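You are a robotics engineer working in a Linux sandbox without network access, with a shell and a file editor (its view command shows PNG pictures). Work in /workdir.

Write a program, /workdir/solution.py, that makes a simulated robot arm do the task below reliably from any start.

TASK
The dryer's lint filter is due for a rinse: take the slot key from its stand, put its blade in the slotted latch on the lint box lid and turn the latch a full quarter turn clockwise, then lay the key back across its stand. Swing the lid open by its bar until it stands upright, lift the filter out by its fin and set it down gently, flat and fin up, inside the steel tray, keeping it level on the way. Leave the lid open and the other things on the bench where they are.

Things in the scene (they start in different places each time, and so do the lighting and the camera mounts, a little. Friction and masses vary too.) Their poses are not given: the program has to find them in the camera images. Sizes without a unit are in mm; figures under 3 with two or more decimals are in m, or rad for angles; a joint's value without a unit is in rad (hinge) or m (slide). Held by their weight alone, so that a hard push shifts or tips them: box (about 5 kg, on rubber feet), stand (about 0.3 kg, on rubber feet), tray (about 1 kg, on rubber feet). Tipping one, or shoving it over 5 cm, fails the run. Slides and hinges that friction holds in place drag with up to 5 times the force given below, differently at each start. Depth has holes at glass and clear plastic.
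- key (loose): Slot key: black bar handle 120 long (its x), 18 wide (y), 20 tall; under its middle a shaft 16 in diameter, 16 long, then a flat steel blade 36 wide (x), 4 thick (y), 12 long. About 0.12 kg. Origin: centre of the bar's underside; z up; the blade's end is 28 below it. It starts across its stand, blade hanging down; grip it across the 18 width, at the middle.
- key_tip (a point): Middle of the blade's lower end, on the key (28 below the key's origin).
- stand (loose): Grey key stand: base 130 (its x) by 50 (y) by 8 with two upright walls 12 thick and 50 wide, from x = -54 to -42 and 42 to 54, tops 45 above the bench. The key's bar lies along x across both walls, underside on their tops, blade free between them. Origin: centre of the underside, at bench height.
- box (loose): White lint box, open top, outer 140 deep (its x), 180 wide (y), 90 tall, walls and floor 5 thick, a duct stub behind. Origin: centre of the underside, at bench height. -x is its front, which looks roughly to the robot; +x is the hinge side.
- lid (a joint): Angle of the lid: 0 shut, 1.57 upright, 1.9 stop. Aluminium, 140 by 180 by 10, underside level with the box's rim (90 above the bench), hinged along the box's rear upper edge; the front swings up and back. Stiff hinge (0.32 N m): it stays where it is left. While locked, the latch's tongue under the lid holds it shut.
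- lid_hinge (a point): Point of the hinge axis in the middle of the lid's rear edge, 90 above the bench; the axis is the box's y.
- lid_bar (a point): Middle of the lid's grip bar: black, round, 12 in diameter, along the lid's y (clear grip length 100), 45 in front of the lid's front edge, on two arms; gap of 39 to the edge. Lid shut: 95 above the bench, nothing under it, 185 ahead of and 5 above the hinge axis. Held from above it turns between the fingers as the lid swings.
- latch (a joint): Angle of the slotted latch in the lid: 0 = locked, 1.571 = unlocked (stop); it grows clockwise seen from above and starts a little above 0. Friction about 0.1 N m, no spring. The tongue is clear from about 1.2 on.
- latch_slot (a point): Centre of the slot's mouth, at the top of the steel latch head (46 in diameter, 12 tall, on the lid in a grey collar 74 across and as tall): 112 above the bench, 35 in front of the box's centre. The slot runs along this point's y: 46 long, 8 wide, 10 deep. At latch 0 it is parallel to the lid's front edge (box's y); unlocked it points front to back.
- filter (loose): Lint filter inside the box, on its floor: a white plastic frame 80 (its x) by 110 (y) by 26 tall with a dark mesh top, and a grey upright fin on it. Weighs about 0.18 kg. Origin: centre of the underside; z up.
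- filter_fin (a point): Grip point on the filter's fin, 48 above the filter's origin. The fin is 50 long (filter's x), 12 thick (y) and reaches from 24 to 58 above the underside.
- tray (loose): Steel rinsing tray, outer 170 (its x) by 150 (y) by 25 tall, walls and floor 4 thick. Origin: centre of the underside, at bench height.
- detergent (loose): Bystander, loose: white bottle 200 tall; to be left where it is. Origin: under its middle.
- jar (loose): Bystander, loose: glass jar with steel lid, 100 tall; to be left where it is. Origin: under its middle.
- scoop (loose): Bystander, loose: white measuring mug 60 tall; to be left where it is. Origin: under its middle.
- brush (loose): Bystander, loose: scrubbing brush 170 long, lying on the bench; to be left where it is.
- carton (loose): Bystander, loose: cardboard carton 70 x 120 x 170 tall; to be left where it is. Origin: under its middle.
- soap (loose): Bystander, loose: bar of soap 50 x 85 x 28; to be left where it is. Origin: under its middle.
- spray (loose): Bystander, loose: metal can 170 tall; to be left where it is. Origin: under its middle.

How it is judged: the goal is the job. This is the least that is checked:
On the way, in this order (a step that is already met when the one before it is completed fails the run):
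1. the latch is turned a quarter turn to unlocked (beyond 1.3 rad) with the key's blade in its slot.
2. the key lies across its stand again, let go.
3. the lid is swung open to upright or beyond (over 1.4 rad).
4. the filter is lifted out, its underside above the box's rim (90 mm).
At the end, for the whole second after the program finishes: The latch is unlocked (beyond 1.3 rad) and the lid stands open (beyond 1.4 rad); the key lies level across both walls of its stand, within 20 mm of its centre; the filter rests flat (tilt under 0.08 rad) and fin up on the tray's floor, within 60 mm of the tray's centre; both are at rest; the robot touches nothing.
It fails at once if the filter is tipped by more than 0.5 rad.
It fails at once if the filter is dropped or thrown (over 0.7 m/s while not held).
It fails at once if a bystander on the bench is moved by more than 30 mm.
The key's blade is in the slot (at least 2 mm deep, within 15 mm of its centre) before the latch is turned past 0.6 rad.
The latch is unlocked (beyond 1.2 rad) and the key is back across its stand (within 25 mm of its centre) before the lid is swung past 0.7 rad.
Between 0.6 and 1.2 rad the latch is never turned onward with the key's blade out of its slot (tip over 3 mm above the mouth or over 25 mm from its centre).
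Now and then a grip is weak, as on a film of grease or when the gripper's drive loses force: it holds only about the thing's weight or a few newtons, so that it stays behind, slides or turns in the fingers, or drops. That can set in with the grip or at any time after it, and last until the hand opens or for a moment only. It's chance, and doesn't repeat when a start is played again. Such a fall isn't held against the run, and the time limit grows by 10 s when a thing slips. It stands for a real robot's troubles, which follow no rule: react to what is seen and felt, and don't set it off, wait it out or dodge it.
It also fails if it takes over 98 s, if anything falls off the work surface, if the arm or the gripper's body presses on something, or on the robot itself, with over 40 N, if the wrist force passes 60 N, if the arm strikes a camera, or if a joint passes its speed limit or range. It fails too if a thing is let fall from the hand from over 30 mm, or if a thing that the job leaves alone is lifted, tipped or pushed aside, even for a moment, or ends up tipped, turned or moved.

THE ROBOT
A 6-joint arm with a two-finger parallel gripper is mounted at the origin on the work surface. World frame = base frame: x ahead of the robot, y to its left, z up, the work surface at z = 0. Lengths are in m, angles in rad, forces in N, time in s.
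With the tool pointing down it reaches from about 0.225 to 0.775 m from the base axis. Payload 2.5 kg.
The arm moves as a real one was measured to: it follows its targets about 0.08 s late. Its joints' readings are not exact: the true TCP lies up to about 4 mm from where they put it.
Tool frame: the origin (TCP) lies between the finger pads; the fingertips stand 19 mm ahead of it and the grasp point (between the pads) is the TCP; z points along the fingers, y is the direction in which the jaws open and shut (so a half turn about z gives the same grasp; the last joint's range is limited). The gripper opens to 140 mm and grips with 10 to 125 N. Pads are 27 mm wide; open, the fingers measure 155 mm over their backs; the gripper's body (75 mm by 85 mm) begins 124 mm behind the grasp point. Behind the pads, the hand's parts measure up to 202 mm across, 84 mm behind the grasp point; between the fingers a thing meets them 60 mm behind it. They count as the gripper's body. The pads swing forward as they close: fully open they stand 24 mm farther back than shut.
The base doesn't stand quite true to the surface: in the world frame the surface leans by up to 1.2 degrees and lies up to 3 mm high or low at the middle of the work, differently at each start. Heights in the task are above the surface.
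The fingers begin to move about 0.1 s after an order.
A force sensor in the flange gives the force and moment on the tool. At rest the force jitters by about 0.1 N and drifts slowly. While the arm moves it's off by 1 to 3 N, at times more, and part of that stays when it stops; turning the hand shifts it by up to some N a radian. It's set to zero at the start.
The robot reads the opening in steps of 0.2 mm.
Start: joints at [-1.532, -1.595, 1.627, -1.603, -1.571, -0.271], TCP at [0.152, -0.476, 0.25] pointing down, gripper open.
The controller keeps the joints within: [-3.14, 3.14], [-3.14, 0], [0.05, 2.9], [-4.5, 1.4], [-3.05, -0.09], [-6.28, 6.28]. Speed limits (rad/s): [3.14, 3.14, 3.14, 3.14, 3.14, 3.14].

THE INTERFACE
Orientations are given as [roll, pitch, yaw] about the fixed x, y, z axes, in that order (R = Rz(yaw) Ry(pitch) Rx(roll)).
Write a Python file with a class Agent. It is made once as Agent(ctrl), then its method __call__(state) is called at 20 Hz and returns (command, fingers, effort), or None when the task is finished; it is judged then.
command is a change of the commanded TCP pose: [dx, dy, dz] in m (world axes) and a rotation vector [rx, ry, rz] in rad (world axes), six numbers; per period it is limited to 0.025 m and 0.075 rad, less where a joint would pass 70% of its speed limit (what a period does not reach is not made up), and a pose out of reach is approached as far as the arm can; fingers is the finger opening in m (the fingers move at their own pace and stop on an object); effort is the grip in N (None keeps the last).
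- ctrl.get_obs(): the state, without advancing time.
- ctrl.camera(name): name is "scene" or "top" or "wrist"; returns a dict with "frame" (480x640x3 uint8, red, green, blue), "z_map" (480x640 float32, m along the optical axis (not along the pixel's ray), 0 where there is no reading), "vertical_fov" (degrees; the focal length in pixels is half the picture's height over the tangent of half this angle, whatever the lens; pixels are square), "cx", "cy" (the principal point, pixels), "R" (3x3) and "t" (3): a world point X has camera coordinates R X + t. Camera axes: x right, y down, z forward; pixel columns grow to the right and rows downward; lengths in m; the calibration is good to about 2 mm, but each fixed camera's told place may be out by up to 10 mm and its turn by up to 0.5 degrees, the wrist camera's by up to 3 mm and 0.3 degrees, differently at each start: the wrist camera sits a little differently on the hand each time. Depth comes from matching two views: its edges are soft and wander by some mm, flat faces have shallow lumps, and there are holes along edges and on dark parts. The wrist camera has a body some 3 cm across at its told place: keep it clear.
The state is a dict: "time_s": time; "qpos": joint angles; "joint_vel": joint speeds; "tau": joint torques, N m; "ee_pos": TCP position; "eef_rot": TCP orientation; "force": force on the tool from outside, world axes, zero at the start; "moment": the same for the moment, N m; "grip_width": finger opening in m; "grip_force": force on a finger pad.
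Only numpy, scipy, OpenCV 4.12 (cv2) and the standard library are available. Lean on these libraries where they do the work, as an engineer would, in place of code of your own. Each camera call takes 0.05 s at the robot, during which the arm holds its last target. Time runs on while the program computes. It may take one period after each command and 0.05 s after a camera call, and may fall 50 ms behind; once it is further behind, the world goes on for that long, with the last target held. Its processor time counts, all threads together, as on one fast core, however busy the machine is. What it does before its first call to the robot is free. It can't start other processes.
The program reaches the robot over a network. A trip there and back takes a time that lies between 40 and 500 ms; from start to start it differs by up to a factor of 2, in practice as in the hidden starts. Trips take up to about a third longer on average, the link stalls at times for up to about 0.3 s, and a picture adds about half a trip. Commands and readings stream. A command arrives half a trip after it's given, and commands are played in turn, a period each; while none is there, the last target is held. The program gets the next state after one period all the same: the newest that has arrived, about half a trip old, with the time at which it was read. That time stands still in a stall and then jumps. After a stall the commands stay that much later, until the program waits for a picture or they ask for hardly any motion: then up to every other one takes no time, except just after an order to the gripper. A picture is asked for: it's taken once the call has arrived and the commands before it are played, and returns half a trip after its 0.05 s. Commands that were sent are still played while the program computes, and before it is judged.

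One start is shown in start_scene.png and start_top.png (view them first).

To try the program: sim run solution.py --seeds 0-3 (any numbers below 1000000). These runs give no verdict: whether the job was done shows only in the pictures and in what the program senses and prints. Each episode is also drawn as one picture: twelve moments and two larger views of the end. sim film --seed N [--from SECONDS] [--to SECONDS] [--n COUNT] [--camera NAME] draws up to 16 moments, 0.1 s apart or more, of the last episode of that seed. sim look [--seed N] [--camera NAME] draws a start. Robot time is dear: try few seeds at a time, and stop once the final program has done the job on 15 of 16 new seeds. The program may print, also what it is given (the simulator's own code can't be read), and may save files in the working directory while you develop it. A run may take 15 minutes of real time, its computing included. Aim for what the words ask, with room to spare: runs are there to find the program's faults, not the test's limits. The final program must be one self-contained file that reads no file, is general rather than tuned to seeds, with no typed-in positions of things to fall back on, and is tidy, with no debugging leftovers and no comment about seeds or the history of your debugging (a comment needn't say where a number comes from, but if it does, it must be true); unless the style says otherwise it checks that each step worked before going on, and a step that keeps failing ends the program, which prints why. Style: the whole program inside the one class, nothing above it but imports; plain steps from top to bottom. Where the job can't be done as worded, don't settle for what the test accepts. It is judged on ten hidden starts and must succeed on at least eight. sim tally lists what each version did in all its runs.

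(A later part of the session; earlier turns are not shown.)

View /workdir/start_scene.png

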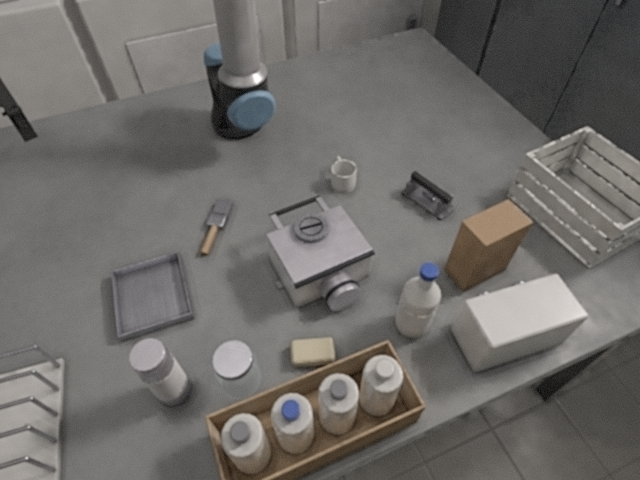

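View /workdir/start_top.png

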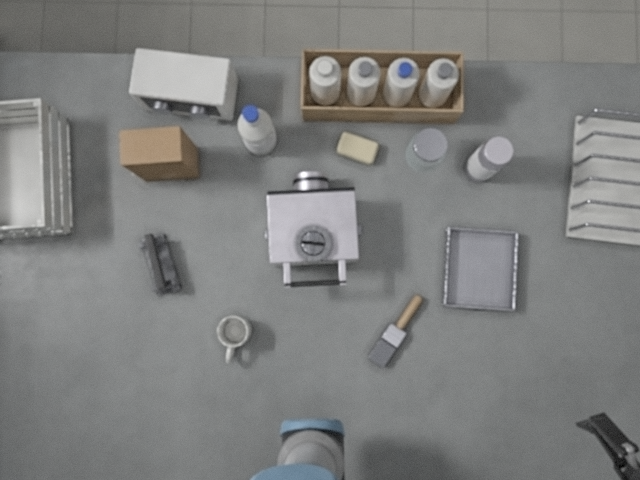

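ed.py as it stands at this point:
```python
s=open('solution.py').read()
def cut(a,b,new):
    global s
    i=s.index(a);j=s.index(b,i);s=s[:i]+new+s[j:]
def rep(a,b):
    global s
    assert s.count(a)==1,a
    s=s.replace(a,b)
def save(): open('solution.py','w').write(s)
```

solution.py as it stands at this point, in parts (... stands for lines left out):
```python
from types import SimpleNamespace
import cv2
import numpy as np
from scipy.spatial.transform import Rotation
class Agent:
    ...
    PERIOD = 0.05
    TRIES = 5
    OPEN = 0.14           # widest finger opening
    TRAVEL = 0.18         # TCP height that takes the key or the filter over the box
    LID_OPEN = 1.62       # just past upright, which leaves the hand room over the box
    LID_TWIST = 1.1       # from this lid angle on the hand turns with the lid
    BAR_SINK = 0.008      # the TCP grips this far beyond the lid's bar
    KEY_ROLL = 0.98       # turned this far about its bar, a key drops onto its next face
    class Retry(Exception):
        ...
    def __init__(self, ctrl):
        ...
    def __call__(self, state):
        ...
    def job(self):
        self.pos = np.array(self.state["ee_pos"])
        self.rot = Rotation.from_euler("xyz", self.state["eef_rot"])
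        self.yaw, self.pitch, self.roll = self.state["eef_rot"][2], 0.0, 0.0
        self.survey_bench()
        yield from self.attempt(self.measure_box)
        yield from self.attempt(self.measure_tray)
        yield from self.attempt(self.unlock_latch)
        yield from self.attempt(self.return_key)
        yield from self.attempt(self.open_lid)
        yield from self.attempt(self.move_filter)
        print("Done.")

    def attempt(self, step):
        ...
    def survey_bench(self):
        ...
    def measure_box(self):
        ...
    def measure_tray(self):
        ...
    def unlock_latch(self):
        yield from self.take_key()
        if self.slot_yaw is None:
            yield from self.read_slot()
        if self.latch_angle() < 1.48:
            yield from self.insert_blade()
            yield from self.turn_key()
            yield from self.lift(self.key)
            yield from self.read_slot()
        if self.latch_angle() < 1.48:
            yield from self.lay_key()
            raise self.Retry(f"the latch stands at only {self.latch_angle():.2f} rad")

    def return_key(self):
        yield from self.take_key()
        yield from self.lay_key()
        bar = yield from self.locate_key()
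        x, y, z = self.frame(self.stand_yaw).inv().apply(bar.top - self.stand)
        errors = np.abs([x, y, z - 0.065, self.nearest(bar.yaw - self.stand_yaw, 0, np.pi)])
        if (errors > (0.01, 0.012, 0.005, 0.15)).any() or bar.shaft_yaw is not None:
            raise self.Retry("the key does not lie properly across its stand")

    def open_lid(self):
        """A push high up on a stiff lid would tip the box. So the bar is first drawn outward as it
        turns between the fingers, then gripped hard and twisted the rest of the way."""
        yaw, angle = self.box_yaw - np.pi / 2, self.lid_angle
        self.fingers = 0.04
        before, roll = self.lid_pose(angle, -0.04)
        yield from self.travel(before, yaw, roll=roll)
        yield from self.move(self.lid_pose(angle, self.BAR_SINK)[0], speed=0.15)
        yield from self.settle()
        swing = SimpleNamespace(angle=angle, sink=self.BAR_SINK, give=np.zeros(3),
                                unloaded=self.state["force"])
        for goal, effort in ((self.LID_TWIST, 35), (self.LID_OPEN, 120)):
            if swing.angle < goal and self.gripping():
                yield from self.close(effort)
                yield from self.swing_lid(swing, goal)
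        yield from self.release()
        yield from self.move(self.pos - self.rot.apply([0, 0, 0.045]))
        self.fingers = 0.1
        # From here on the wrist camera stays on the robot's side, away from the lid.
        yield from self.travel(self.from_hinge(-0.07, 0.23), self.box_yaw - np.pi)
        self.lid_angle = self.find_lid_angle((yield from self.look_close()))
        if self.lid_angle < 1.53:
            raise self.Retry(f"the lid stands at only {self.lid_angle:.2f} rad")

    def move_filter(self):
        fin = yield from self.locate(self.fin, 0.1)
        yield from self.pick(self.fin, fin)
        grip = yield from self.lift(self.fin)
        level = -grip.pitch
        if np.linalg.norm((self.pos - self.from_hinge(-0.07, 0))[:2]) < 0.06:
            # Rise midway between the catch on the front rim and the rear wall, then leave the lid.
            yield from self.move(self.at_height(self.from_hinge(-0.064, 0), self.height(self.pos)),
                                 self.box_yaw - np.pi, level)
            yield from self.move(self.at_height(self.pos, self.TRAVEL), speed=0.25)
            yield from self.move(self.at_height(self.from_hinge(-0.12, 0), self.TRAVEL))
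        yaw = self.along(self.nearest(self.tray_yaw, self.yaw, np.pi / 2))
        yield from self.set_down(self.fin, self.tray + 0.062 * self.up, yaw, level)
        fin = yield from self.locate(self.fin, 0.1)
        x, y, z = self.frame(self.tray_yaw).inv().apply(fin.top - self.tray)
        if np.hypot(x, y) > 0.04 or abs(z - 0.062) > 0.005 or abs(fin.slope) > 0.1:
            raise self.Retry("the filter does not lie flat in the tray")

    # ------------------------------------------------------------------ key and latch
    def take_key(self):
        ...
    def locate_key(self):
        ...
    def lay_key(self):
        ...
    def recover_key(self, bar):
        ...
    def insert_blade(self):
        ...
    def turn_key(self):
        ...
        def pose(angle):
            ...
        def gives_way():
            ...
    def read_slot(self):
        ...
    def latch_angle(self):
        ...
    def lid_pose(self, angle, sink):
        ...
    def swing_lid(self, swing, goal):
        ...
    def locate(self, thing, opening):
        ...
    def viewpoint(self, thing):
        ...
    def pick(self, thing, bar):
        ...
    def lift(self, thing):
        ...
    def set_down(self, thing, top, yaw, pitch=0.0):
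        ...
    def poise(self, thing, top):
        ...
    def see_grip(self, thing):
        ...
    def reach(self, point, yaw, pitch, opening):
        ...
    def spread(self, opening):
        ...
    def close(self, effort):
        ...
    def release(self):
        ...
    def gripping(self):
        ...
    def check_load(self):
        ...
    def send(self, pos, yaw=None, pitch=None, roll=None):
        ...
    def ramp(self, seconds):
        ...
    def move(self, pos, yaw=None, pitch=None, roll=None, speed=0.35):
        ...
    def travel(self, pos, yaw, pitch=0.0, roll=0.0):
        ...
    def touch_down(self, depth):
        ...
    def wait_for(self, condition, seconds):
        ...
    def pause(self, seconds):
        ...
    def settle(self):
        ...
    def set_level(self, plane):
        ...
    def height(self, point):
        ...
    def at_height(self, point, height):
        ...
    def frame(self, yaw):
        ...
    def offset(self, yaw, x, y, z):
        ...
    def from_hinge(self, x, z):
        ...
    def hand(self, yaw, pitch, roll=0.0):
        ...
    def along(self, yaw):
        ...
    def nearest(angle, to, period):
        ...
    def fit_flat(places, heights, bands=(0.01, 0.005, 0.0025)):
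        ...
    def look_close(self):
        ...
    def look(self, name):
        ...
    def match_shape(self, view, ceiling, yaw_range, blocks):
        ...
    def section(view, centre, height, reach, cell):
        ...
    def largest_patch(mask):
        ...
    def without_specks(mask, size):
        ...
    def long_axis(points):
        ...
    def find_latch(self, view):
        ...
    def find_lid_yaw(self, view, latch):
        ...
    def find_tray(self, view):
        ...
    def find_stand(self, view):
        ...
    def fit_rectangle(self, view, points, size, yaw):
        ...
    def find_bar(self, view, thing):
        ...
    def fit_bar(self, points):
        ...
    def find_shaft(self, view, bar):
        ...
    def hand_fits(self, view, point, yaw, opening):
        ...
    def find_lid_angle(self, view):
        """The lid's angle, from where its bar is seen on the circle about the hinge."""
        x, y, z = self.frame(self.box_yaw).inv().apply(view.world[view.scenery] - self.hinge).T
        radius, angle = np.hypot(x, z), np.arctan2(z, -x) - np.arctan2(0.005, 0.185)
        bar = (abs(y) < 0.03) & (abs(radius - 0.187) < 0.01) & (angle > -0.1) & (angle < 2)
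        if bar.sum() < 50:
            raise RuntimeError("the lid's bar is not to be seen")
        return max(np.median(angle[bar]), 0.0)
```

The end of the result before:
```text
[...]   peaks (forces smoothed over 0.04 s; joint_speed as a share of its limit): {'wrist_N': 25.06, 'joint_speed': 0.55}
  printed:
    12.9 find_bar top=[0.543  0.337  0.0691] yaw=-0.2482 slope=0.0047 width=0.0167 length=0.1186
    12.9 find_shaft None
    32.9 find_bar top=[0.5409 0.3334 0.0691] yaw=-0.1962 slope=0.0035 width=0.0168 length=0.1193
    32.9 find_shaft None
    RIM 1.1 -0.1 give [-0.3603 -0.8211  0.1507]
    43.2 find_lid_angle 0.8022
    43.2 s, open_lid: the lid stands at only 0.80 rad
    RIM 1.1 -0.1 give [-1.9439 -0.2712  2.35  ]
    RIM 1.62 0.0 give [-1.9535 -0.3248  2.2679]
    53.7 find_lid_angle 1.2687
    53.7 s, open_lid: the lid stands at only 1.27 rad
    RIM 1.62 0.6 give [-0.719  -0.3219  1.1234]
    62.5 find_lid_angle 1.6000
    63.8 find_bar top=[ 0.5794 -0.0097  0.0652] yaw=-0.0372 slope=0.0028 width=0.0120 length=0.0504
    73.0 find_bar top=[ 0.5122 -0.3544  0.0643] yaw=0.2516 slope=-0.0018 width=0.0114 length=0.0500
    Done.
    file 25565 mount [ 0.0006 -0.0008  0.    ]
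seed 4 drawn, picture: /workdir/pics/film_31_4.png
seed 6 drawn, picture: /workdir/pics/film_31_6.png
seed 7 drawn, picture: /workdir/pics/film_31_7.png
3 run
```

```bash
cd /workdir; python3 - <<'E'
from ed import *
rep("        x, y, z = self.frame(self.box_yaw).inv().apply(view.world[view.scenery] - self.hinge).T","        axis = view.world[view.scenery] - 0.005 * self.up  # it is the bar's top that is seen\n        x, y, z = self.frame(self.box_yaw).inv().apply(axis - self.hinge).T")
rep("radius - 0.187","radius - 0.185")
rep("""only {self.latch_angle():.2f} rad")\n""","""only {self.latch_angle():.2f} rad")\n        print(f"The latch is turned to {self.latch_angle():.2f} rad.")\n""")
rep("""properly across its stand")\n""","""properly across its stand")\n        print(f"The key lies on its stand, {1000 * np.hypot(x, y):.0f} mm from the centre.")\n""")
rep("""only {self.lid_angle:.2f} rad")\n""","""only {self.lid_angle:.2f} rad")\n        print(f"The lid is open to {self.lid_angle:.2f} rad.")\n""")
rep("""flat in the tray")\n""","""flat in the tray")\n        print(f"The filter lies in the tray, {1000 * np.hypot(x, y):.0f} mm from the centre.")\n""")
rep('        print("Done.")\n','')
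save()
E
sed -n 1,470p solution.py
```

```text
from types import SimpleNamespace

import cv2
import numpy as np
from scipy.spatial.transform import Rotation


class Agent:
    """Unlocks the lint box with the slot key, opens it and puts the filter in the tray.

    The steps are generators that yield one command per period. Units are m, rad, N and s.
    The hand's pose is a position, a yaw about the bench's normal, and a roll and a pitch away from
    pointing straight down.
    """

    PERIOD = 0.05
    TRIES = 5
    OPEN = 0.14           # widest finger opening
    TRAVEL = 0.18         # TCP height that takes the key or the filter over the box
    LID_OPEN = 1.62       # just past upright, which leaves the hand room over the box
    LID_TWIST = 1.1       # from this lid angle on the hand turns with the lid
    BAR_SINK = 0.008      # the TCP grips this far beyond the lid's bar
    KEY_ROLL = 0.98       # turned this far about its bar, a key drops onto its next face

    class Retry(Exception):
        """A step went wrong in a way that another try may put right."""

    def __init__(self, ctrl):
        self.ctrl = ctrl
        self.fingers, self.effort = self.OPEN, 40.0
        self.mount_error = np.zeros(3)
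        # The parts that are gripped: size of the top face, TCP depth below it, grip force.
        self.key = SimpleNamespace(name="key", length=0.12, width=0.018, sink=0.012, effort=60)
        self.fin = SimpleNamespace(name="filter", length=0.05, width=0.012, sink=0.006, effort=60)
        self.load = None
        self.steps = self.job()

    def __call__(self, state):
        self.state = state
        try:
            return next(self.steps, None)
        except RuntimeError as reason:
            print(f"Stopped: {reason}")
            return None

    # ------------------------------------------------------------------ the job

    def job(self):
        self.pos = np.array(self.state["ee_pos"])
        self.rot = Rotation.from_euler("xyz", self.state["eef_rot"])
        self.yaw, self.pitch, self.roll = self.state["eef_rot"][2], 0.0, 0.0
        self.survey_bench()
        yield from self.attempt(self.measure_box)
        yield from self.attempt(self.measure_tray)
        yield from self.attempt(self.unlock_latch)
        yield from self.attempt(self.return_key)
        yield from self.attempt(self.open_lid)
        yield from self.attempt(self.move_filter)

    def attempt(self, step):
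        for _ in range(self.TRIES):
            try:
                return (yield from step())
            except self.Retry as reason:
                trouble = f"{step.__name__}: {reason}"
                print(f"{self.state['time_s']:.1f} s, {trouble}")
        raise RuntimeError(f"{trouble} ({self.TRIES} tries)")

    def survey_bench(self):
        """Find the box, the stand and the tray roughly, by their shapes from above."""
        view = self.look("top")
        self.set_level(view.plane)
        centre, self.box_yaw = self.match_shape(view, 0.2, 1.0, [
            (-135, 90, 110, 0), (-121, -109, 60, 80), (-70, 70, 90, 100), (-65, -5, 30, 112)])
        self.latch = centre + self.offset(self.box_yaw, -0.035, 0, 0.112)
        self.stand, self.stand_yaw = self.match_shape(view, 0.15, np.pi / 2, [
            (-85, 85, 45, 0), (-54, 54, 25, 35), (-42, 42, 25, 8), (-60, 60, 9, 62)])
        self.tray, self.tray_yaw = self.match_shape(view, 0.06, np.pi / 2, [
            (-100, 100, 90, 0), (-87, 87, 77, 12), (-79, 79, 69, 4)])
        self.key.top, self.key.yaw = self.stand + 0.065 * self.up, self.stand_yaw

    def measure_box(self):
        """See the latch with the hand at both ends of the quarter turn.

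        The two sightings differ by the wrist camera's mounting error, which is solved for.
        """
        sightings = []
        for turn in (np.pi / 2, np.pi):
            yield from self.travel(self.latch + 0.055 * self.up, self.box_yaw - turn)
            view = yield from self.look_close()
            centre, slot_yaw = self.find_latch(view)
            sightings.append((centre, slot_yaw, self.find_lid_yaw(view, centre), view.plane,
                              self.rot.as_matrix()[:, :2]))
        centres, slot_yaws, lid_yaws, planes, hands = map(np.array, zip(*sightings))
        error = np.linalg.lstsq(hands[0] - hands[1], centres[1] - centres[0], rcond=None)[0]
        if np.linalg.norm(error) > 0.01 or np.ptp(slot_yaws) > 0.1:
            raise self.Retry("the two sightings of the latch disagree")
        self.mount_error[:2] = error
        self.set_level(planes.mean(axis=0))
        self.latch = centres.mean(axis=0) + hands.mean(axis=0) @ error
        self.box_yaw, self.slot_yaw = lid_yaws.mean(), slot_yaws.mean()
        self.hinge, self.lid_angle = self.latch + self.offset(self.box_yaw, 0.105, 0, -0.022), 0.0
        self.fin.top, self.fin.yaw = self.from_hinge(-0.07, -0.027), self.box_yaw

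    def measure_tray(self):
        yield from self.travel(self.at_height(self.tray, self.TRAVEL), self.yaw)
        self.tray, self.tray_yaw = self.find_tray((yield from self.look_close()))

    def unlock_latch(self):
        yield from self.take_key()
        if self.slot_yaw is None:
            yield from self.read_slot()
        if self.latch_angle() < 1.48:
            yield from self.insert_blade()
            yield from self.turn_key()
            yield from self.lift(self.key)
            yield from self.read_slot()
        if self.latch_angle() < 1.48:
            yield from self.lay_key()
            raise self.Retry(f"the latch stands at only {self.latch_angle():.2f} rad")
        print(f"The latch is turned to {self.latch_angle():.2f} rad.")

    def return_key(self):
        yield from self.take_key()
        yield from self.lay_key()
        bar = yield from self.locate_key()
        x, y, z = self.frame(self.stand_yaw).inv().apply(bar.top - self.stand)
        errors = np.abs([x, y, z - 0.065, self.nearest(bar.yaw - self.stand_yaw, 0, np.pi)])
        if (errors > (0.01, 0.012, 0.005, 0.15)).any() or bar.shaft_yaw is not None:
            raise self.Retry("the key does not lie properly across its stand")
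        print(f"The key lies on its stand, {1000 * np.hypot(x, y):.0f} mm from the centre.")

    def open_lid(self):
        """A push high up on a stiff lid would tip the box. So the bar is first drawn outward as it
        turns between the fingers, then gripped hard and twisted the rest of the way."""
        yaw, angle = self.box_yaw - np.pi / 2, self.lid_angle
        self.fingers = 0.04
        before, roll = self.lid_pose(angle, -0.04)
        yield from self.travel(before, yaw, roll=roll)
        yield from self.move(self.lid_pose(angle, self.BAR_SINK)[0], speed=0.15)
        yield from self.settle()
        swing = SimpleNamespace(angle=angle, sink=self.BAR_SINK, give=np.zeros(3),
                                unloaded=self.state["force"])
        for goal, effort in ((self.LID_TWIST, 35), (self.LID_OPEN, 120)):
            if swing.angle < goal and self.gripping():
                yield from self.close(effort)
                yield from self.swing_lid(swing, goal)
        yield from self.release()
        yield from self.move(self.pos - self.rot.apply([0, 0, 0.045]))
        self.fingers = 0.1
        # From here on the wrist camera stays on the robot's side, away from the lid.
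        yield from self.travel(self.from_hinge(-0.07, 0.23), self.box_yaw - np.pi)
        self.lid_angle = self.find_lid_angle((yield from self.look_close()))
        if self.lid_angle < 1.53:
            raise self.Retry(f"the lid stands at only {self.lid_angle:.2f} rad")
        print(f"The lid is open to {self.lid_angle:.2f} rad.")

    def move_filter(self):
        fin = yield from self.locate(self.fin, 0.1)
        yield from self.pick(self.fin, fin)
        grip = yield from self.lift(self.fin)
        level = -grip.pitch
        if np.linalg.norm((self.pos - self.from_hinge(-0.07, 0))[:2]) < 0.06:
            # Rise midway between the catch on the front rim and the rear wall, then leave the lid.
            yield from self.move(self.at_height(self.from_hinge(-0.064, 0), self.height(self.pos)),
                                 self.box_yaw - np.pi, level)
            yield from self.move(self.at_height(self.pos, self.TRAVEL), speed=0.25)
            yield from self.move(self.at_height(self.from_hinge(-0.12, 0), self.TRAVEL))
        yaw = self.along(self.nearest(self.tray_yaw, self.yaw, np.pi / 2))
        yield from self.set_down(self.fin, self.tray + 0.062 * self.up, yaw, level)
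        fin = yield from self.locate(self.fin, 0.1)
        x, y, z = self.frame(self.tray_yaw).inv().apply(fin.top - self.tray)
        if np.hypot(x, y) > 0.04 or abs(z - 0.062) > 0.005 or abs(fin.slope) > 0.1:
            raise self.Retry("the filter does not lie flat in the tray")
        print(f"The filter lies in the tray, {1000 * np.hypot(x, y):.0f} mm from the centre.")

    # ------------------------------------------------------------------ key and latch

    def take_key(self):
        if self.load is self.key:
            return
        for _ in range(self.TRIES):
            bar = yield from self.locate_key()
            if bar.shaft_yaw is None:
                yield from self.pick(self.key, bar)
                yield from self.lift(self.key)
                return
            yield from self.recover_key(bar)
        raise RuntimeError("the fallen key cannot be brought blade down")

    def locate_key(self):
        bar = yield from self.locate(self.key, self.OPEN)
        bar.shaft_yaw = self.find_shaft(bar.view, bar)
        if np.linalg.norm((bar.top - self.stand)[:2]) < 0.05:
            self.stand, self.stand_yaw = self.find_stand(bar.view) or (self.stand, self.stand_yaw)
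        return bar

    def lay_key(self):
        yield from self.set_down(self.key, self.stand + 0.065 * self.up, self.along(self.stand_yaw))

    def recover_key(self, bar):
        """Take a fallen key by the ends of its bar and roll it onto the stand, shaft downward.

        If there is no room at the ends, it is only moved to the stand, by a grip near one end.
        """
        over_ends = self.nearest(bar.shaft_yaw + np.pi, -np.pi / 2, 2 * np.pi)
        grips = [(0, y, over_ends, self.OPEN, -0.007) for y in (0, 0.012, -0.012)]
        grips += [(x, 0, self.along(bar.yaw), 0.034, 0.006) for x in (0.04, -0.04, 0.055, -0.055)]
        for x, y, yaw, opening, z in grips:
            point = bar.top + self.offset(bar.yaw, x, y, z + bar.slope * x)
            if self.hand_fits(bar.view, point, yaw, opening) and (x or abs(bar.slope) < 0.07):
                break
        else:
            raise RuntimeError("there is no room for the fingers at the fallen key")
        yield from self.reach(point, yaw, 0.0, opening)
        self.effort = 40
        for _ in range(14):  # slowly, because the pads swing toward the bench as they close
            self.fingers -= 0.0016
            yield from self.send(self.pos)
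        yield from self.close(self.effort)
        self.load = self.key
        middle = self.rot.inv().apply(bar.top - 0.009 * self.up - self.pos)
        if x:
            yaw, pitch, rest = self.along(self.stand_yaw), 0.0, 0.054
        else:
            # The hand leans toward the robot's side of the stand, with its camera uppermost.
            outward = np.sign(self.offset(self.stand_yaw, 0, 1, 0) @ self.stand)
            yaw = self.nearest(self.stand_yaw + outward * np.pi / 2, np.clip(yaw, -2, 0), 2 * np.pi)
            pitch, rest = self.KEY_ROLL, 0.058
        seat = self.stand + rest * self.up - self.hand(yaw, pitch).apply(middle)
        yield from self.travel(seat + 0.06 * self.up, yaw)
        yield from self.move(seat + 0.02 * self.up, pitch=pitch)
        yield from self.move(seat + 0.006 * self.up)
        yield from self.touch_down(0.012)
        yield from self.release()
        self.key.top, self.key.yaw = self.stand + 0.065 * self.up, self.stand_yaw

    def insert_blade(self):
        """Lower the blade into the slot, trying a little to each side if it lands on the head."""
        yield from self.travel(self.latch + 0.068 * self.up, self.slot_yaw)
        for aside in (0, 0.002, -0.002):
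            mouth = self.latch + self.offset(self.slot_yaw, 0, aside, 0)
            yield from self.poise(self.key, mouth + 0.048 * self.up)
            yield from self.touch_down(0.012)
            grip = yield from self.see_grip(self.key)
            tip = self.pos + self.rot.apply(grip.top) - 0.048 * self.up
            if (mouth - tip) @ self.up > 0.005:
                self.latch = mouth
                return
            yield from self.move(self.pos + 0.015 * self.up)
        yield from self.read_slot()
        yield from self.lay_key()
        raise self.Retry("the blade does not enter the slot")

    def turn_key(self):
        """Turn clockwise about the latch's axis until its stop is felt, then free the blade."""
        arm, start = self.pos - self.latch, self.yaw
        width = self.state["grip_width"]
        to_stop = np.pi / 2 - self.latch_angle()
        play = 0.115  # how far the blade turns in the slot before it drives the latch
        self.slot_yaw = None

        def pose(angle):
            return self.latch + Rotation.from_rotvec(-angle * self.up).apply(arm), start - angle

        def gives_way():
            return abs(self.state["grip_width"] - width) > 0.004

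        for share in self.ramp(1 + to_stop):
            yield from self.send(*pose(share * (to_stop + play / 2)))
            if gives_way():
                break
        drag = self.state["moment"] @ self.up
        for _ in range(24):
            if gives_way() or self.state["moment"] @ self.up > drag + 0.2:
                break
            yield from self.send(*pose(start - self.yaw + 0.007))
        twisted = gives_way()
        yield from self.move(*pose(np.clip(start - self.yaw - play, 0, to_stop)))
        if twisted:
            yield from self.release()
            raise self.Retry("the key twisted in the fingers")

    def read_slot(self):
        """Hold the key aside and see which way the slot points."""
        yield from self.travel(self.latch + self.offset(self.yaw, 0, -0.055, 0.08), self.yaw)
        view = yield from self.look_close()
        self.check_load()
        _, self.slot_yaw = self.find_latch(view)

    def latch_angle(self):
        return self.box_yaw - np.pi / 2 - self.slot_yaw

    # ------------------------------------------------------------------ lid

    def lid_pose(self, angle, sink):
        """TCP position, this far beyond the lid's bar, and roll of the hand at a lid angle."""
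        roll = np.interp(angle, (0, 0.45, self.LID_TWIST, self.LID_TWIST + 0.1, self.LID_OPEN),
                         (0, 0.12, 0.62, 0.46, -0.03))
        cos, sin = np.cos(angle), np.sin(angle)
        return self.from_hinge(0.005 * sin - 0.185 * cos + sink * np.sin(roll),
                               0.005 * cos + 0.185 * sin - sink * np.cos(roll)), roll

    def swing_lid(self, swing, goal):
        """Follow the bar's arc, giving way across it so as to keep a steady outward pull."""
        start, read_at = swing.angle, None
        for share in self.ramp(1 + 2.4 * (goal - start)):
            if not self.gripping():
                break
            angle = start + share * (goal - start)
            if self.state["time_s"] != read_at:
                read_at = self.state["time_s"]
                outward = self.offset(self.box_yaw, -np.cos(angle), 0, np.sin(angle))
                along = self.offset(self.box_yaw, np.sin(angle), 0, np.cos(angle))
                pull = np.interp(angle, (0, 0.7, 1.5, self.LID_OPEN), (0, 14, 14, 0))
                excess = self.state["force"] - swing.unloaded + pull * outward
                swing.give = np.clip(swing.give + 2e-5 * (excess - (excess @ along) * along),
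                                     -0.01, 0.01)
            pos, roll = self.lid_pose(angle, swing.sink)
            swing.sink -= 0.006 * abs(angle - swing.angle + roll - self.roll)  # it rolls down a pad
            swing.angle = angle
            yield from self.send(pos + swing.give, roll=roll)
        yield from self.pause(0.15)

    # ------------------------------------------------------------------ picking and placing

    def locate(self, thing, opening):
        """Look for a thing where it was last, then around there, until it is seen from close by."""
        spots = [self.at_height(thing.top, 0.22) + self.offset(0, back, 0, 0) for back in (0, -0.1)]
        above = None
        for _ in range(self.TRIES):
            self.fingers = opening
            yield from self.travel(self.viewpoint(thing) if above is None else above,
                                   self.along(thing.yaw))
            yield from self.spread(opening)
            view = yield from self.look_close()
            bar = self.find_bar(view, thing)
            if bar is not None:
                thing.top, thing.yaw, above = bar.top, bar.yaw, None
                if np.linalg.norm(self.viewpoint(thing) - self.pos) < 0.045:
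                    bar.view = view
                    return bar
            elif spots:
                thing.top = above = spots.pop(0)
            else:
                break
        raise RuntimeError(f"the {thing.name} is not to be seen in a pose that can be gripped")

    def viewpoint(self, thing):
        """Just above a thing, but with the open fingers higher than the box."""
        return self.at_height(thing.top, np.clip(self.height(thing.top) + 0.06, 0.128, 0.21))

    def pick(self, thing, bar):
        yaw = self.along(bar.yaw)
        pitch = np.arctan(bar.slope) * np.cos(yaw - bar.yaw) if abs(bar.slope) > 0.08 else 0.0
        yield from self.reach(bar.top + self.hand(yaw, pitch).apply([0, 0, thing.sink]),
                              yaw, pitch, 0.045)
        yield from self.close(thing.effort)
        self.load = thing

    def lift(self, thing):
        """Raise the held thing a little and see that it came along; if not, put it back."""
        yield from self.move(self.pos + 0.012 * self.up, speed=0.06)
        grip = yield from self.see_grip(thing)
        slid = grip.top[2] + thing.sink
        if slid > 0.007 or abs(grip.pitch) > 0.2 or self.state["grip_force"] < 0.5 * self.effort:
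            yield from self.touch_down(0.012)
            yield from self.release()
            raise self.Retry(f"the {thing.name} slips in the fingers")
        return grip

    def set_down(self, thing, top, yaw, pitch=0.0):
        """Carry the held thing to where its top is to be, and let go once it rests."""
        yield from self.travel(top + 0.035 * self.up, yaw, pitch)
        yield from self.poise(thing, top)
        yield from self.touch_down(0.009)
        yield from self.release()

    def poise(self, thing, top):
        """Hold a thing level and 4 mm above its place, however it now sits in the fingers."""
        grip = yield from self.see_grip(thing)
        seat = top - self.hand(self.yaw, -grip.pitch).apply(grip.top)
        yield from self.move(seat + 0.004 * self.up, pitch=-grip.pitch, speed=0.1)

    def see_grip(self, thing):
        """Middle of the held thing's top in the tool frame, and its pitch in the fingers."""
        view = yield from self.look_close()
        self.check_load()
        x, y, z = view.tool[view.valid].T
        top = (abs(y) < 0.003) & (x > -0.018) & (x < thing.length / 2 + 0.02) & (abs(z) < 0.026)
        if top.sum() < 100:
            yield from self.pause(0.5)
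            self.check_load()
            raise RuntimeError(f"the {thing.name} is felt but not seen between the fingers")
        x, z = x[top], z[top]
        inner = x < thing.length / 2 - 0.006
        (slope, height), _ = self.fit_flat(x[inner, None], z[inner])
        end = np.percentile(x[abs(slope * x + height - z) < 0.003], 99.5)
        middle = end - (thing.length / 2 - 0.001) / np.hypot(1, slope)
        return SimpleNamespace(top=np.array([middle, 0, height + slope * middle]),
                               pitch=-np.arctan(slope))

    # ------------------------------------------------------------------ fingers

    def reach(self, point, yaw, pitch, opening):
        """Come down on a grip point with the fingers open."""
        self.fingers = opening
        yield from self.move(self.at_height(point, self.height(self.pos)), yaw, pitch)
        yield from self.spread(opening)
        yield from self.move(point, speed=0.15)
        yield from self.settle()

    def spread(self, opening):
        self.fingers = opening
        yield from self.wait_for(lambda: abs(self.state["grip_width"] - opening) < 0.004, 1.5)

    def close(self, effort):
        self.fingers, self.effort = 0.0, effort
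        yield from self.wait_for(lambda: self.state["grip_force"] > 0.7 * effort, 1.2)
        yield from self.pause(0.1)

    def release(self):
        self.load = None
        yield from self.spread(min(self.state["grip_width"] + 0.028, self.OPEN))

    def gripping(self):
        return self.state["grip_width"] > 0.003

    def check_load(self):
        if self.load is not None and not self.gripping():
            name, self.load = self.load.name, None
            raise self.Retry(f"the {name} slipped out of the fingers")

    # ------------------------------------------------------------------ motion

    def send(self, pos, yaw=None, pitch=None, roll=None):
        """Command a pose for one period, keeping track of where the held thing is."""
        self.yaw = self.yaw if yaw is None else yaw
        self.pitch = self.pitch if pitch is None else pitch
        self.roll = self.roll if roll is None else roll
        rot = self.hand(self.yaw, self.pitch, self.roll)
        command = np.r_[pos - self.pos, (rot * self.rot.inv()).as_rotvec()]
        self.pos, self.rot = pos, rot
        yield command, self.fingers, self.effort
        if self.load is not None and self.gripping():
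            self.load.top = self.state["ee_pos"] + self.load.sink * self.up
            self.load.yaw = self.yaw

    def ramp(self, seconds):
        """Shares from 0 to 1, one per period, that start and end smoothly."""
        count = int(seconds / self.PERIOD) + 1
        return 0.5 - 0.5 * np.cos(np.pi * np.arange(1, count + 1) / count)

    def move(self, pos, yaw=None, pitch=None, roll=None, speed=0.35):
        start = np.r_[self.pos, self.yaw, self.pitch, self.roll]
        change = np.array([0 if new is None else new - old
                           for old, new in zip(start, (*pos, yaw, pitch, roll))])
        length, angle = np.linalg.norm(change[:3]), np.linalg.norm(change[3:] * (1, 1.5, 1.5))
        wrist = abs(change[3] - np.arctan2(pos[1], pos[0]) + np.arctan2(start[1], start[0]))
        for share in self.ramp(np.pi / 2 * max(length / speed, np.sqrt(length / 0.7),
                                               angle / 1.35, np.sqrt(angle / 3), wrist / 1.7)):
            pose = start + share * change
            yield from self.send(pose[:3], *pose[3:])
        self.check_load()

    def travel(self, pos, yaw, pitch=0.0, roll=0.0):
        """Go up, across and down; a short way across needs no more height than its ends."""
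        height = max(self.height(self.pos), self.height(pos))
        if np.linalg.norm((pos - self.pos)[:2]) > 0.04:
            height = max(height, self.TRAVEL)
```

```bash
cd /workdir; sim run solution.py --seeds 100-107
```

```text
seed 100: ran (58.02 s, 0.5 s of it while the program computed)
  peaks (forces smoothed over 0.04 s; joint_speed as a share of its limit): {'wrist_N': 18.56, 'joint_speed': 0.5}
  printed:
    The latch is turned to 1.58 rad.
    The key lies on its stand, 1 mm from the centre.
    The lid is open to 1.60 rad.
    The filter lies in the tray, 0 mm from the centre.
seed 101: ran (58.72 s, 0.53 s of it while the program computed)
  peaks (forces smoothed over 0.04 s; joint_speed as a share of its limit): {'wrist_N': 17.21, 'joint_speed': 0.42}
  printed:
    The latch is turned to 1.59 rad.
    The key lies on its stand, 2 mm from the centre.
    The lid is open to 1.60 rad.
    The filter lies in the tray, 1 mm from the centre.
seed 102: ran (57.41 s, 0.51 s of it while the program computed)
  peaks (forces smoothed over 0.04 s; joint_speed as a share of its limit): {'wrist_N': 18.41, 'joint_speed': 0.42}
  printed:
    The latch is turned to 1.58 rad.
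    The key lies on its stand, 2 mm from the centre.
    The lid is open to 1.60 rad.
    The filter lies in the tray, 1 mm from the centre.
seed 103: ran (59.67 s, 0.53 s of it while the program computed)
  peaks (forces smoothed over 0.04 s; joint_speed as a share of its limit): {'wrist_N': 18.99, 'joint_speed': 0.55}
  printed:
    The latch is turned to 1.57 rad.
    The key lies on its stand, 2 mm from the centre.
    The lid is open to 1.60 rad.
    The filter lies in the tray, 0 mm from the centre.
seed 104: ran (59.05 s, 0.5 s of it while the program computed)
  peaks (forces smoothed over 0.04 s; joint_speed as a share of its limit): {'wrist_N': 18.94, 'joint_speed': 0.55}
  printed:
    The latch is turned to 1.59 rad.
    The key lies on its stand, 1 mm from the centre.
    The lid is open to 1.60 rad.
    The filter lies in the tray, 1 mm from the centre.
seed 105: ran (60.67 s, 0.43 s of it while the program computed)
  peaks (forces smoothed over 0.04 s; joint_speed as a share of its limit): {'wrist_N': 19.99, 'joint_speed': 0.42}
  printed:
    The latch is turned to 1.59 rad.
    The key lies on its stand, 2 mm from the centre.
    The lid is open to 1.60 rad.
    The filter lies in the tray, 1 mm from the centre.
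seed 106: ran (61.18 s, 0.51 s of it while the program computed)
  peaks (forces smoothed over 0.04 s; joint_speed as a share of its limit): {'wrist_N': 18.99, 'joint_speed': 0.54}
  printed:
    The latch is turned to 1.57 rad.
    The key lies on its stand, 0 mm from the centre.
    The lid is open to 1.60 rad.
    The filter lies in the tray, 1 mm from the centre.
seed 107: ran (57.03 s, 0.52 s of it while the program computed)
  peaks (forces smoothed over 0.04 s; joint_speed as a share of its limit): {'wrist_N': 20.09, 'joint_speed': 0.42}
  printed:
    The latch is turned to 1.57 rad.
    The key lies on its stand, 1 mm from the centre.
    The lid is open to 1.60 rad.
    The filter lies in the tray, 0 mm from the centre.
seed 100 drawn, picture: /workdir/pics/film_39_100.png
seed 101 drawn, picture: /workdir/pics/film_39_101.png
seed 102 drawn, picture: /workdir/pics/film_39_102.png
seed 103 drawn, picture: /workdir/pics/film_39_103.png
seed 104 drawn, picture: /workdir/pics/film_39_104.png
seed 105 drawn, picture: /workdir/pics/film_39_105.png
seed 106 drawn, picture: /workdir/pics/film_39_106.png
seed 107 drawn, picture: /workdir/pics/film_39_107.png
8 run
```

```bash
cd /workdir; sim run solution.py --seeds 108-115 | grep -v drawn; for s in $(seq 100 115); do cp $(sim look --seed $s --camera top | awk '{print $2}') data/start_$s.png; done; python3 -c "
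import cv2,glob,numpy as np
T=[]
for s in range(100,116):
    e=cv2.imread(glob.glob(f'pics/film_*_{s}.png')[0])[675:];b=cv2.imread(f'data/start_{s}.png')
    t=np.hstack([cv2.resize(i,(330,248),interpolation=3) for i in (b,e[:,600:],e[:,:600])]);cv2.putText(t,str(s),(5,22),0,.7,(0,255,255),2);T.append(t)
cv2.imwrite('m.png',np.vstack([np.hstack(T[i:i+2]) for i in range(0,16,2)]))"
```

View /workdir/m.png

```text
seed 108: ran (59.6 s, 0.51 s of it while the program computed)
  peaks (forces smoothed over 0.04 s; joint_speed as a share of its limit): {'wrist_N': 19.65, 'joint_speed': 0.42}
  printed:
    The latch is turned to 1.57 rad.
    The key lies on its stand, 1 mm from the centre.
    The lid is open to 1.60 rad.
    The filter lies in the tray, 1 mm from the centre.
seed 109: ran (58.26 s, 0.61 s of it while the program computed)
  peaks (forces smoothed over 0.04 s; joint_speed as a share of its limit): {'wrist_N': 23.65, 'joint_speed': 0.54}
  printed:
    The latch is turned to 1.57 rad.
    The key lies on its stand, 1 mm from the centre.
    The lid is open to 1.60 rad.
    The filter lies in the tray, 0 mm from the centre.
seed 110: ran (58.21 s, 0.51 s of it while the program computed)
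  peaks (forces smoothed over 0.04 s; joint_speed as a share of its limit): {'wrist_N': 18.77, 'joint_speed': 0.55}
  printed:
    The latch is turned to 1.59 rad.
    The key lies on its stand, 1 mm from the centre.
    The lid is open to 1.60 rad.
    The filter lies in the tray, 1 mm from the centre.
seed 111: ran (59.07 s, 0.53 s of it while the program computed)
  peaks (forces smoothed over 0.04 s; joint_speed as a share of its limit): {'wrist_N': 19.85, 'joint_speed': 0.56}
  printed:
    The latch is turned to 1.58 rad.
    The key lies on its stand, 0 mm from the centre.
    The lid is open to 1.60 rad.
    The filter lies in the tray, 1 mm from the centre.
seed 112: ran (59.33 s, 0.49 s of it while the program computed)
  peaks (forces smoothed over 0.04 s; joint_speed as a share of its limit): {'wrist_N': 24.48, 'joint_speed': 0.55}
  printed:
    The latch is turned to 1.58 rad.
    The key lies on its stand, 1 mm from the centre.
    The lid is open to 1.60 rad.
    The filter lies in the tray, 1 mm from the centre.
seed 113: ran (60.93 s, 0.53 s of it while the program computed)
  peaks (forces smoothed over 0.04 s; joint_speed as a share of its limit): {'wrist_N': 20.23, 'joint_speed': 0.42}
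  printed:
    The latch is turned to 1.58 rad.
    The key lies on its stand, 1 mm from the centre.
    The lid is open to 1.60 rad.
    The filter lies in the tray, 0 mm from the centre.
seed 114: ran (58.18 s, 0.53 s of it while the program computed)
  peaks (forces smoothed over 0.04 s; joint_speed as a share of its limit): {'wrist_N': 20.07, 'joint_speed': 0.55}
  printed:
    The latch is turned to 1.58 rad.
    The key lies on its stand, 1 mm from the centre.
    The lid is open to 1.60 rad.
    The filter lies in the tray, 1 mm from the centre.
seed 115: ran (59.73 s, 0.49 s of it while the program computed)
  peaks (forces smoothed over 0.04 s; joint_speed as a share of its limit): {'wrist_N': 20.06, 'joint_speed': 0.42}
  printed:
    The latch is turned to 1.57 rad.
    The key lies on its stand, 1 mm from the centre.
    The lid is open to 1.60 rad.
    The filter lies in the tray, 1 mm from the centre.
8 run
```

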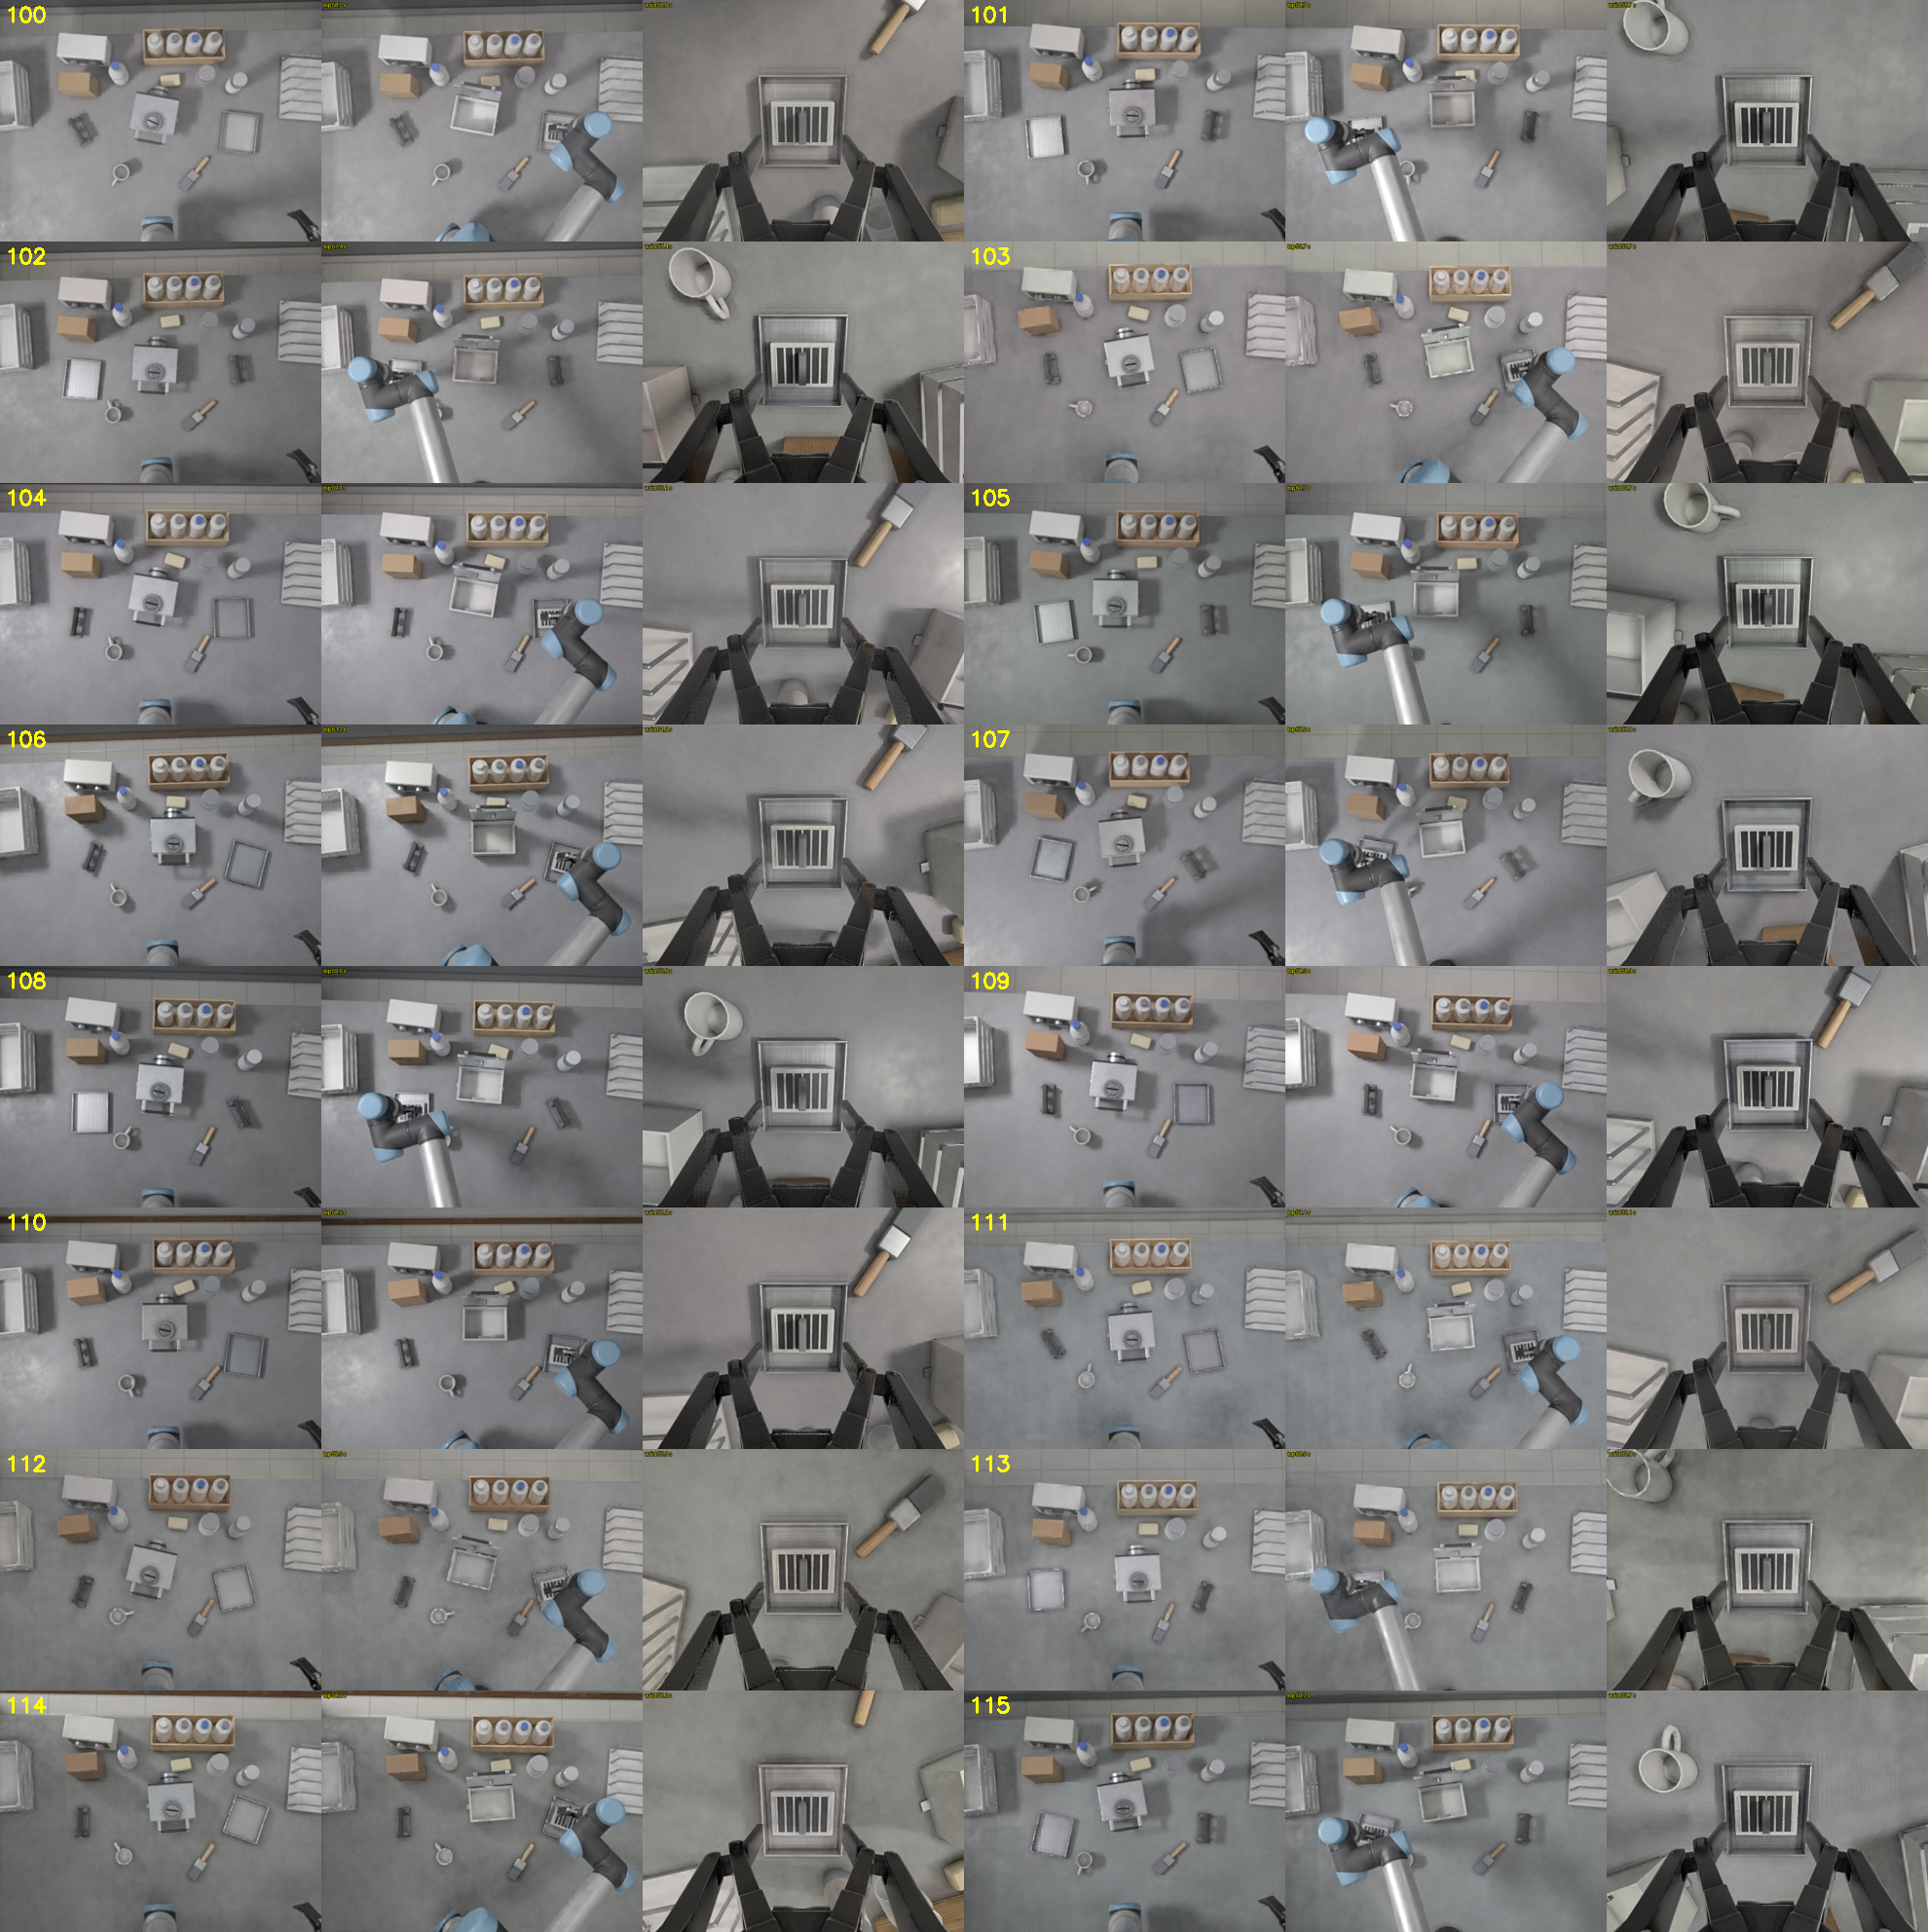

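```bash
cd /workdir; sim tally; grep -niE "seed|pickle|open\(|debug" solution.py; rm -f dev.py v1.py t1.py ed.py grab.py explore.py m.png p.png f.png; wc -l solution.py
```

```text
version 1, grab.py: 4 runs, on seeds 0-3; peak wrist force 0 N, highest fall 0 mm, largest shift of a thing to be left alone 0 mm
version 2, explore.py: 3 runs, on seeds 0-2; peak wrist force 3 N, highest fall 0 mm, largest shift of a thing to be left alone 0 mm
version 3, dev.py: 1 runs, on seeds 0; peak wrist force 34 N, highest fall 0 mm, largest shift of a thing to be left alone 0 mm
version 4, dev.py: 4 runs, on seeds 0-3; peak wrist force 29 N, highest fall 0 mm, largest shift of a thing to be left alone 0 mm
version 5, dev.py: 1 runs, on seeds 2; peak wrist force 15 N, highest fall 0 mm, largest shift of a thing to be left alone 0 mm
version 6, dev.py: 1 runs, on seeds 2; peak wrist force 20 N, highest fall 0 mm, largest shift of a thing to be left alone 0 mm
version 7, dev.py: 6 runs, on seeds 4-9; peak wrist force 22 N, highest fall 0 mm, largest shift of a thing to be left alone 0 mm
version 8, dev.py: 4 runs, on seeds 5,7-9; peak wrist force 22 N, highest fall 117 mm, largest shift of a thing to be left alone 0 mm
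version 9, dev.py: 4 runs, on seeds 4-5,7-8; peak wrist force 45 N, highest fall 117 mm, largest shift of a thing to be left alone 0 mm
version 10, dev.py: 3 runs, on seeds 4,6-7; peak wrist force 25 N, highest fall 118 mm, largest shift of a thing to be left alone 0 mm
version 11, solution.py as it stands: 16 runs, on seeds 100-115; peak wrist force 24 N, highest fall 0 mm, largest shift of a thing to be left alone 0 mm
751 solution.py
```

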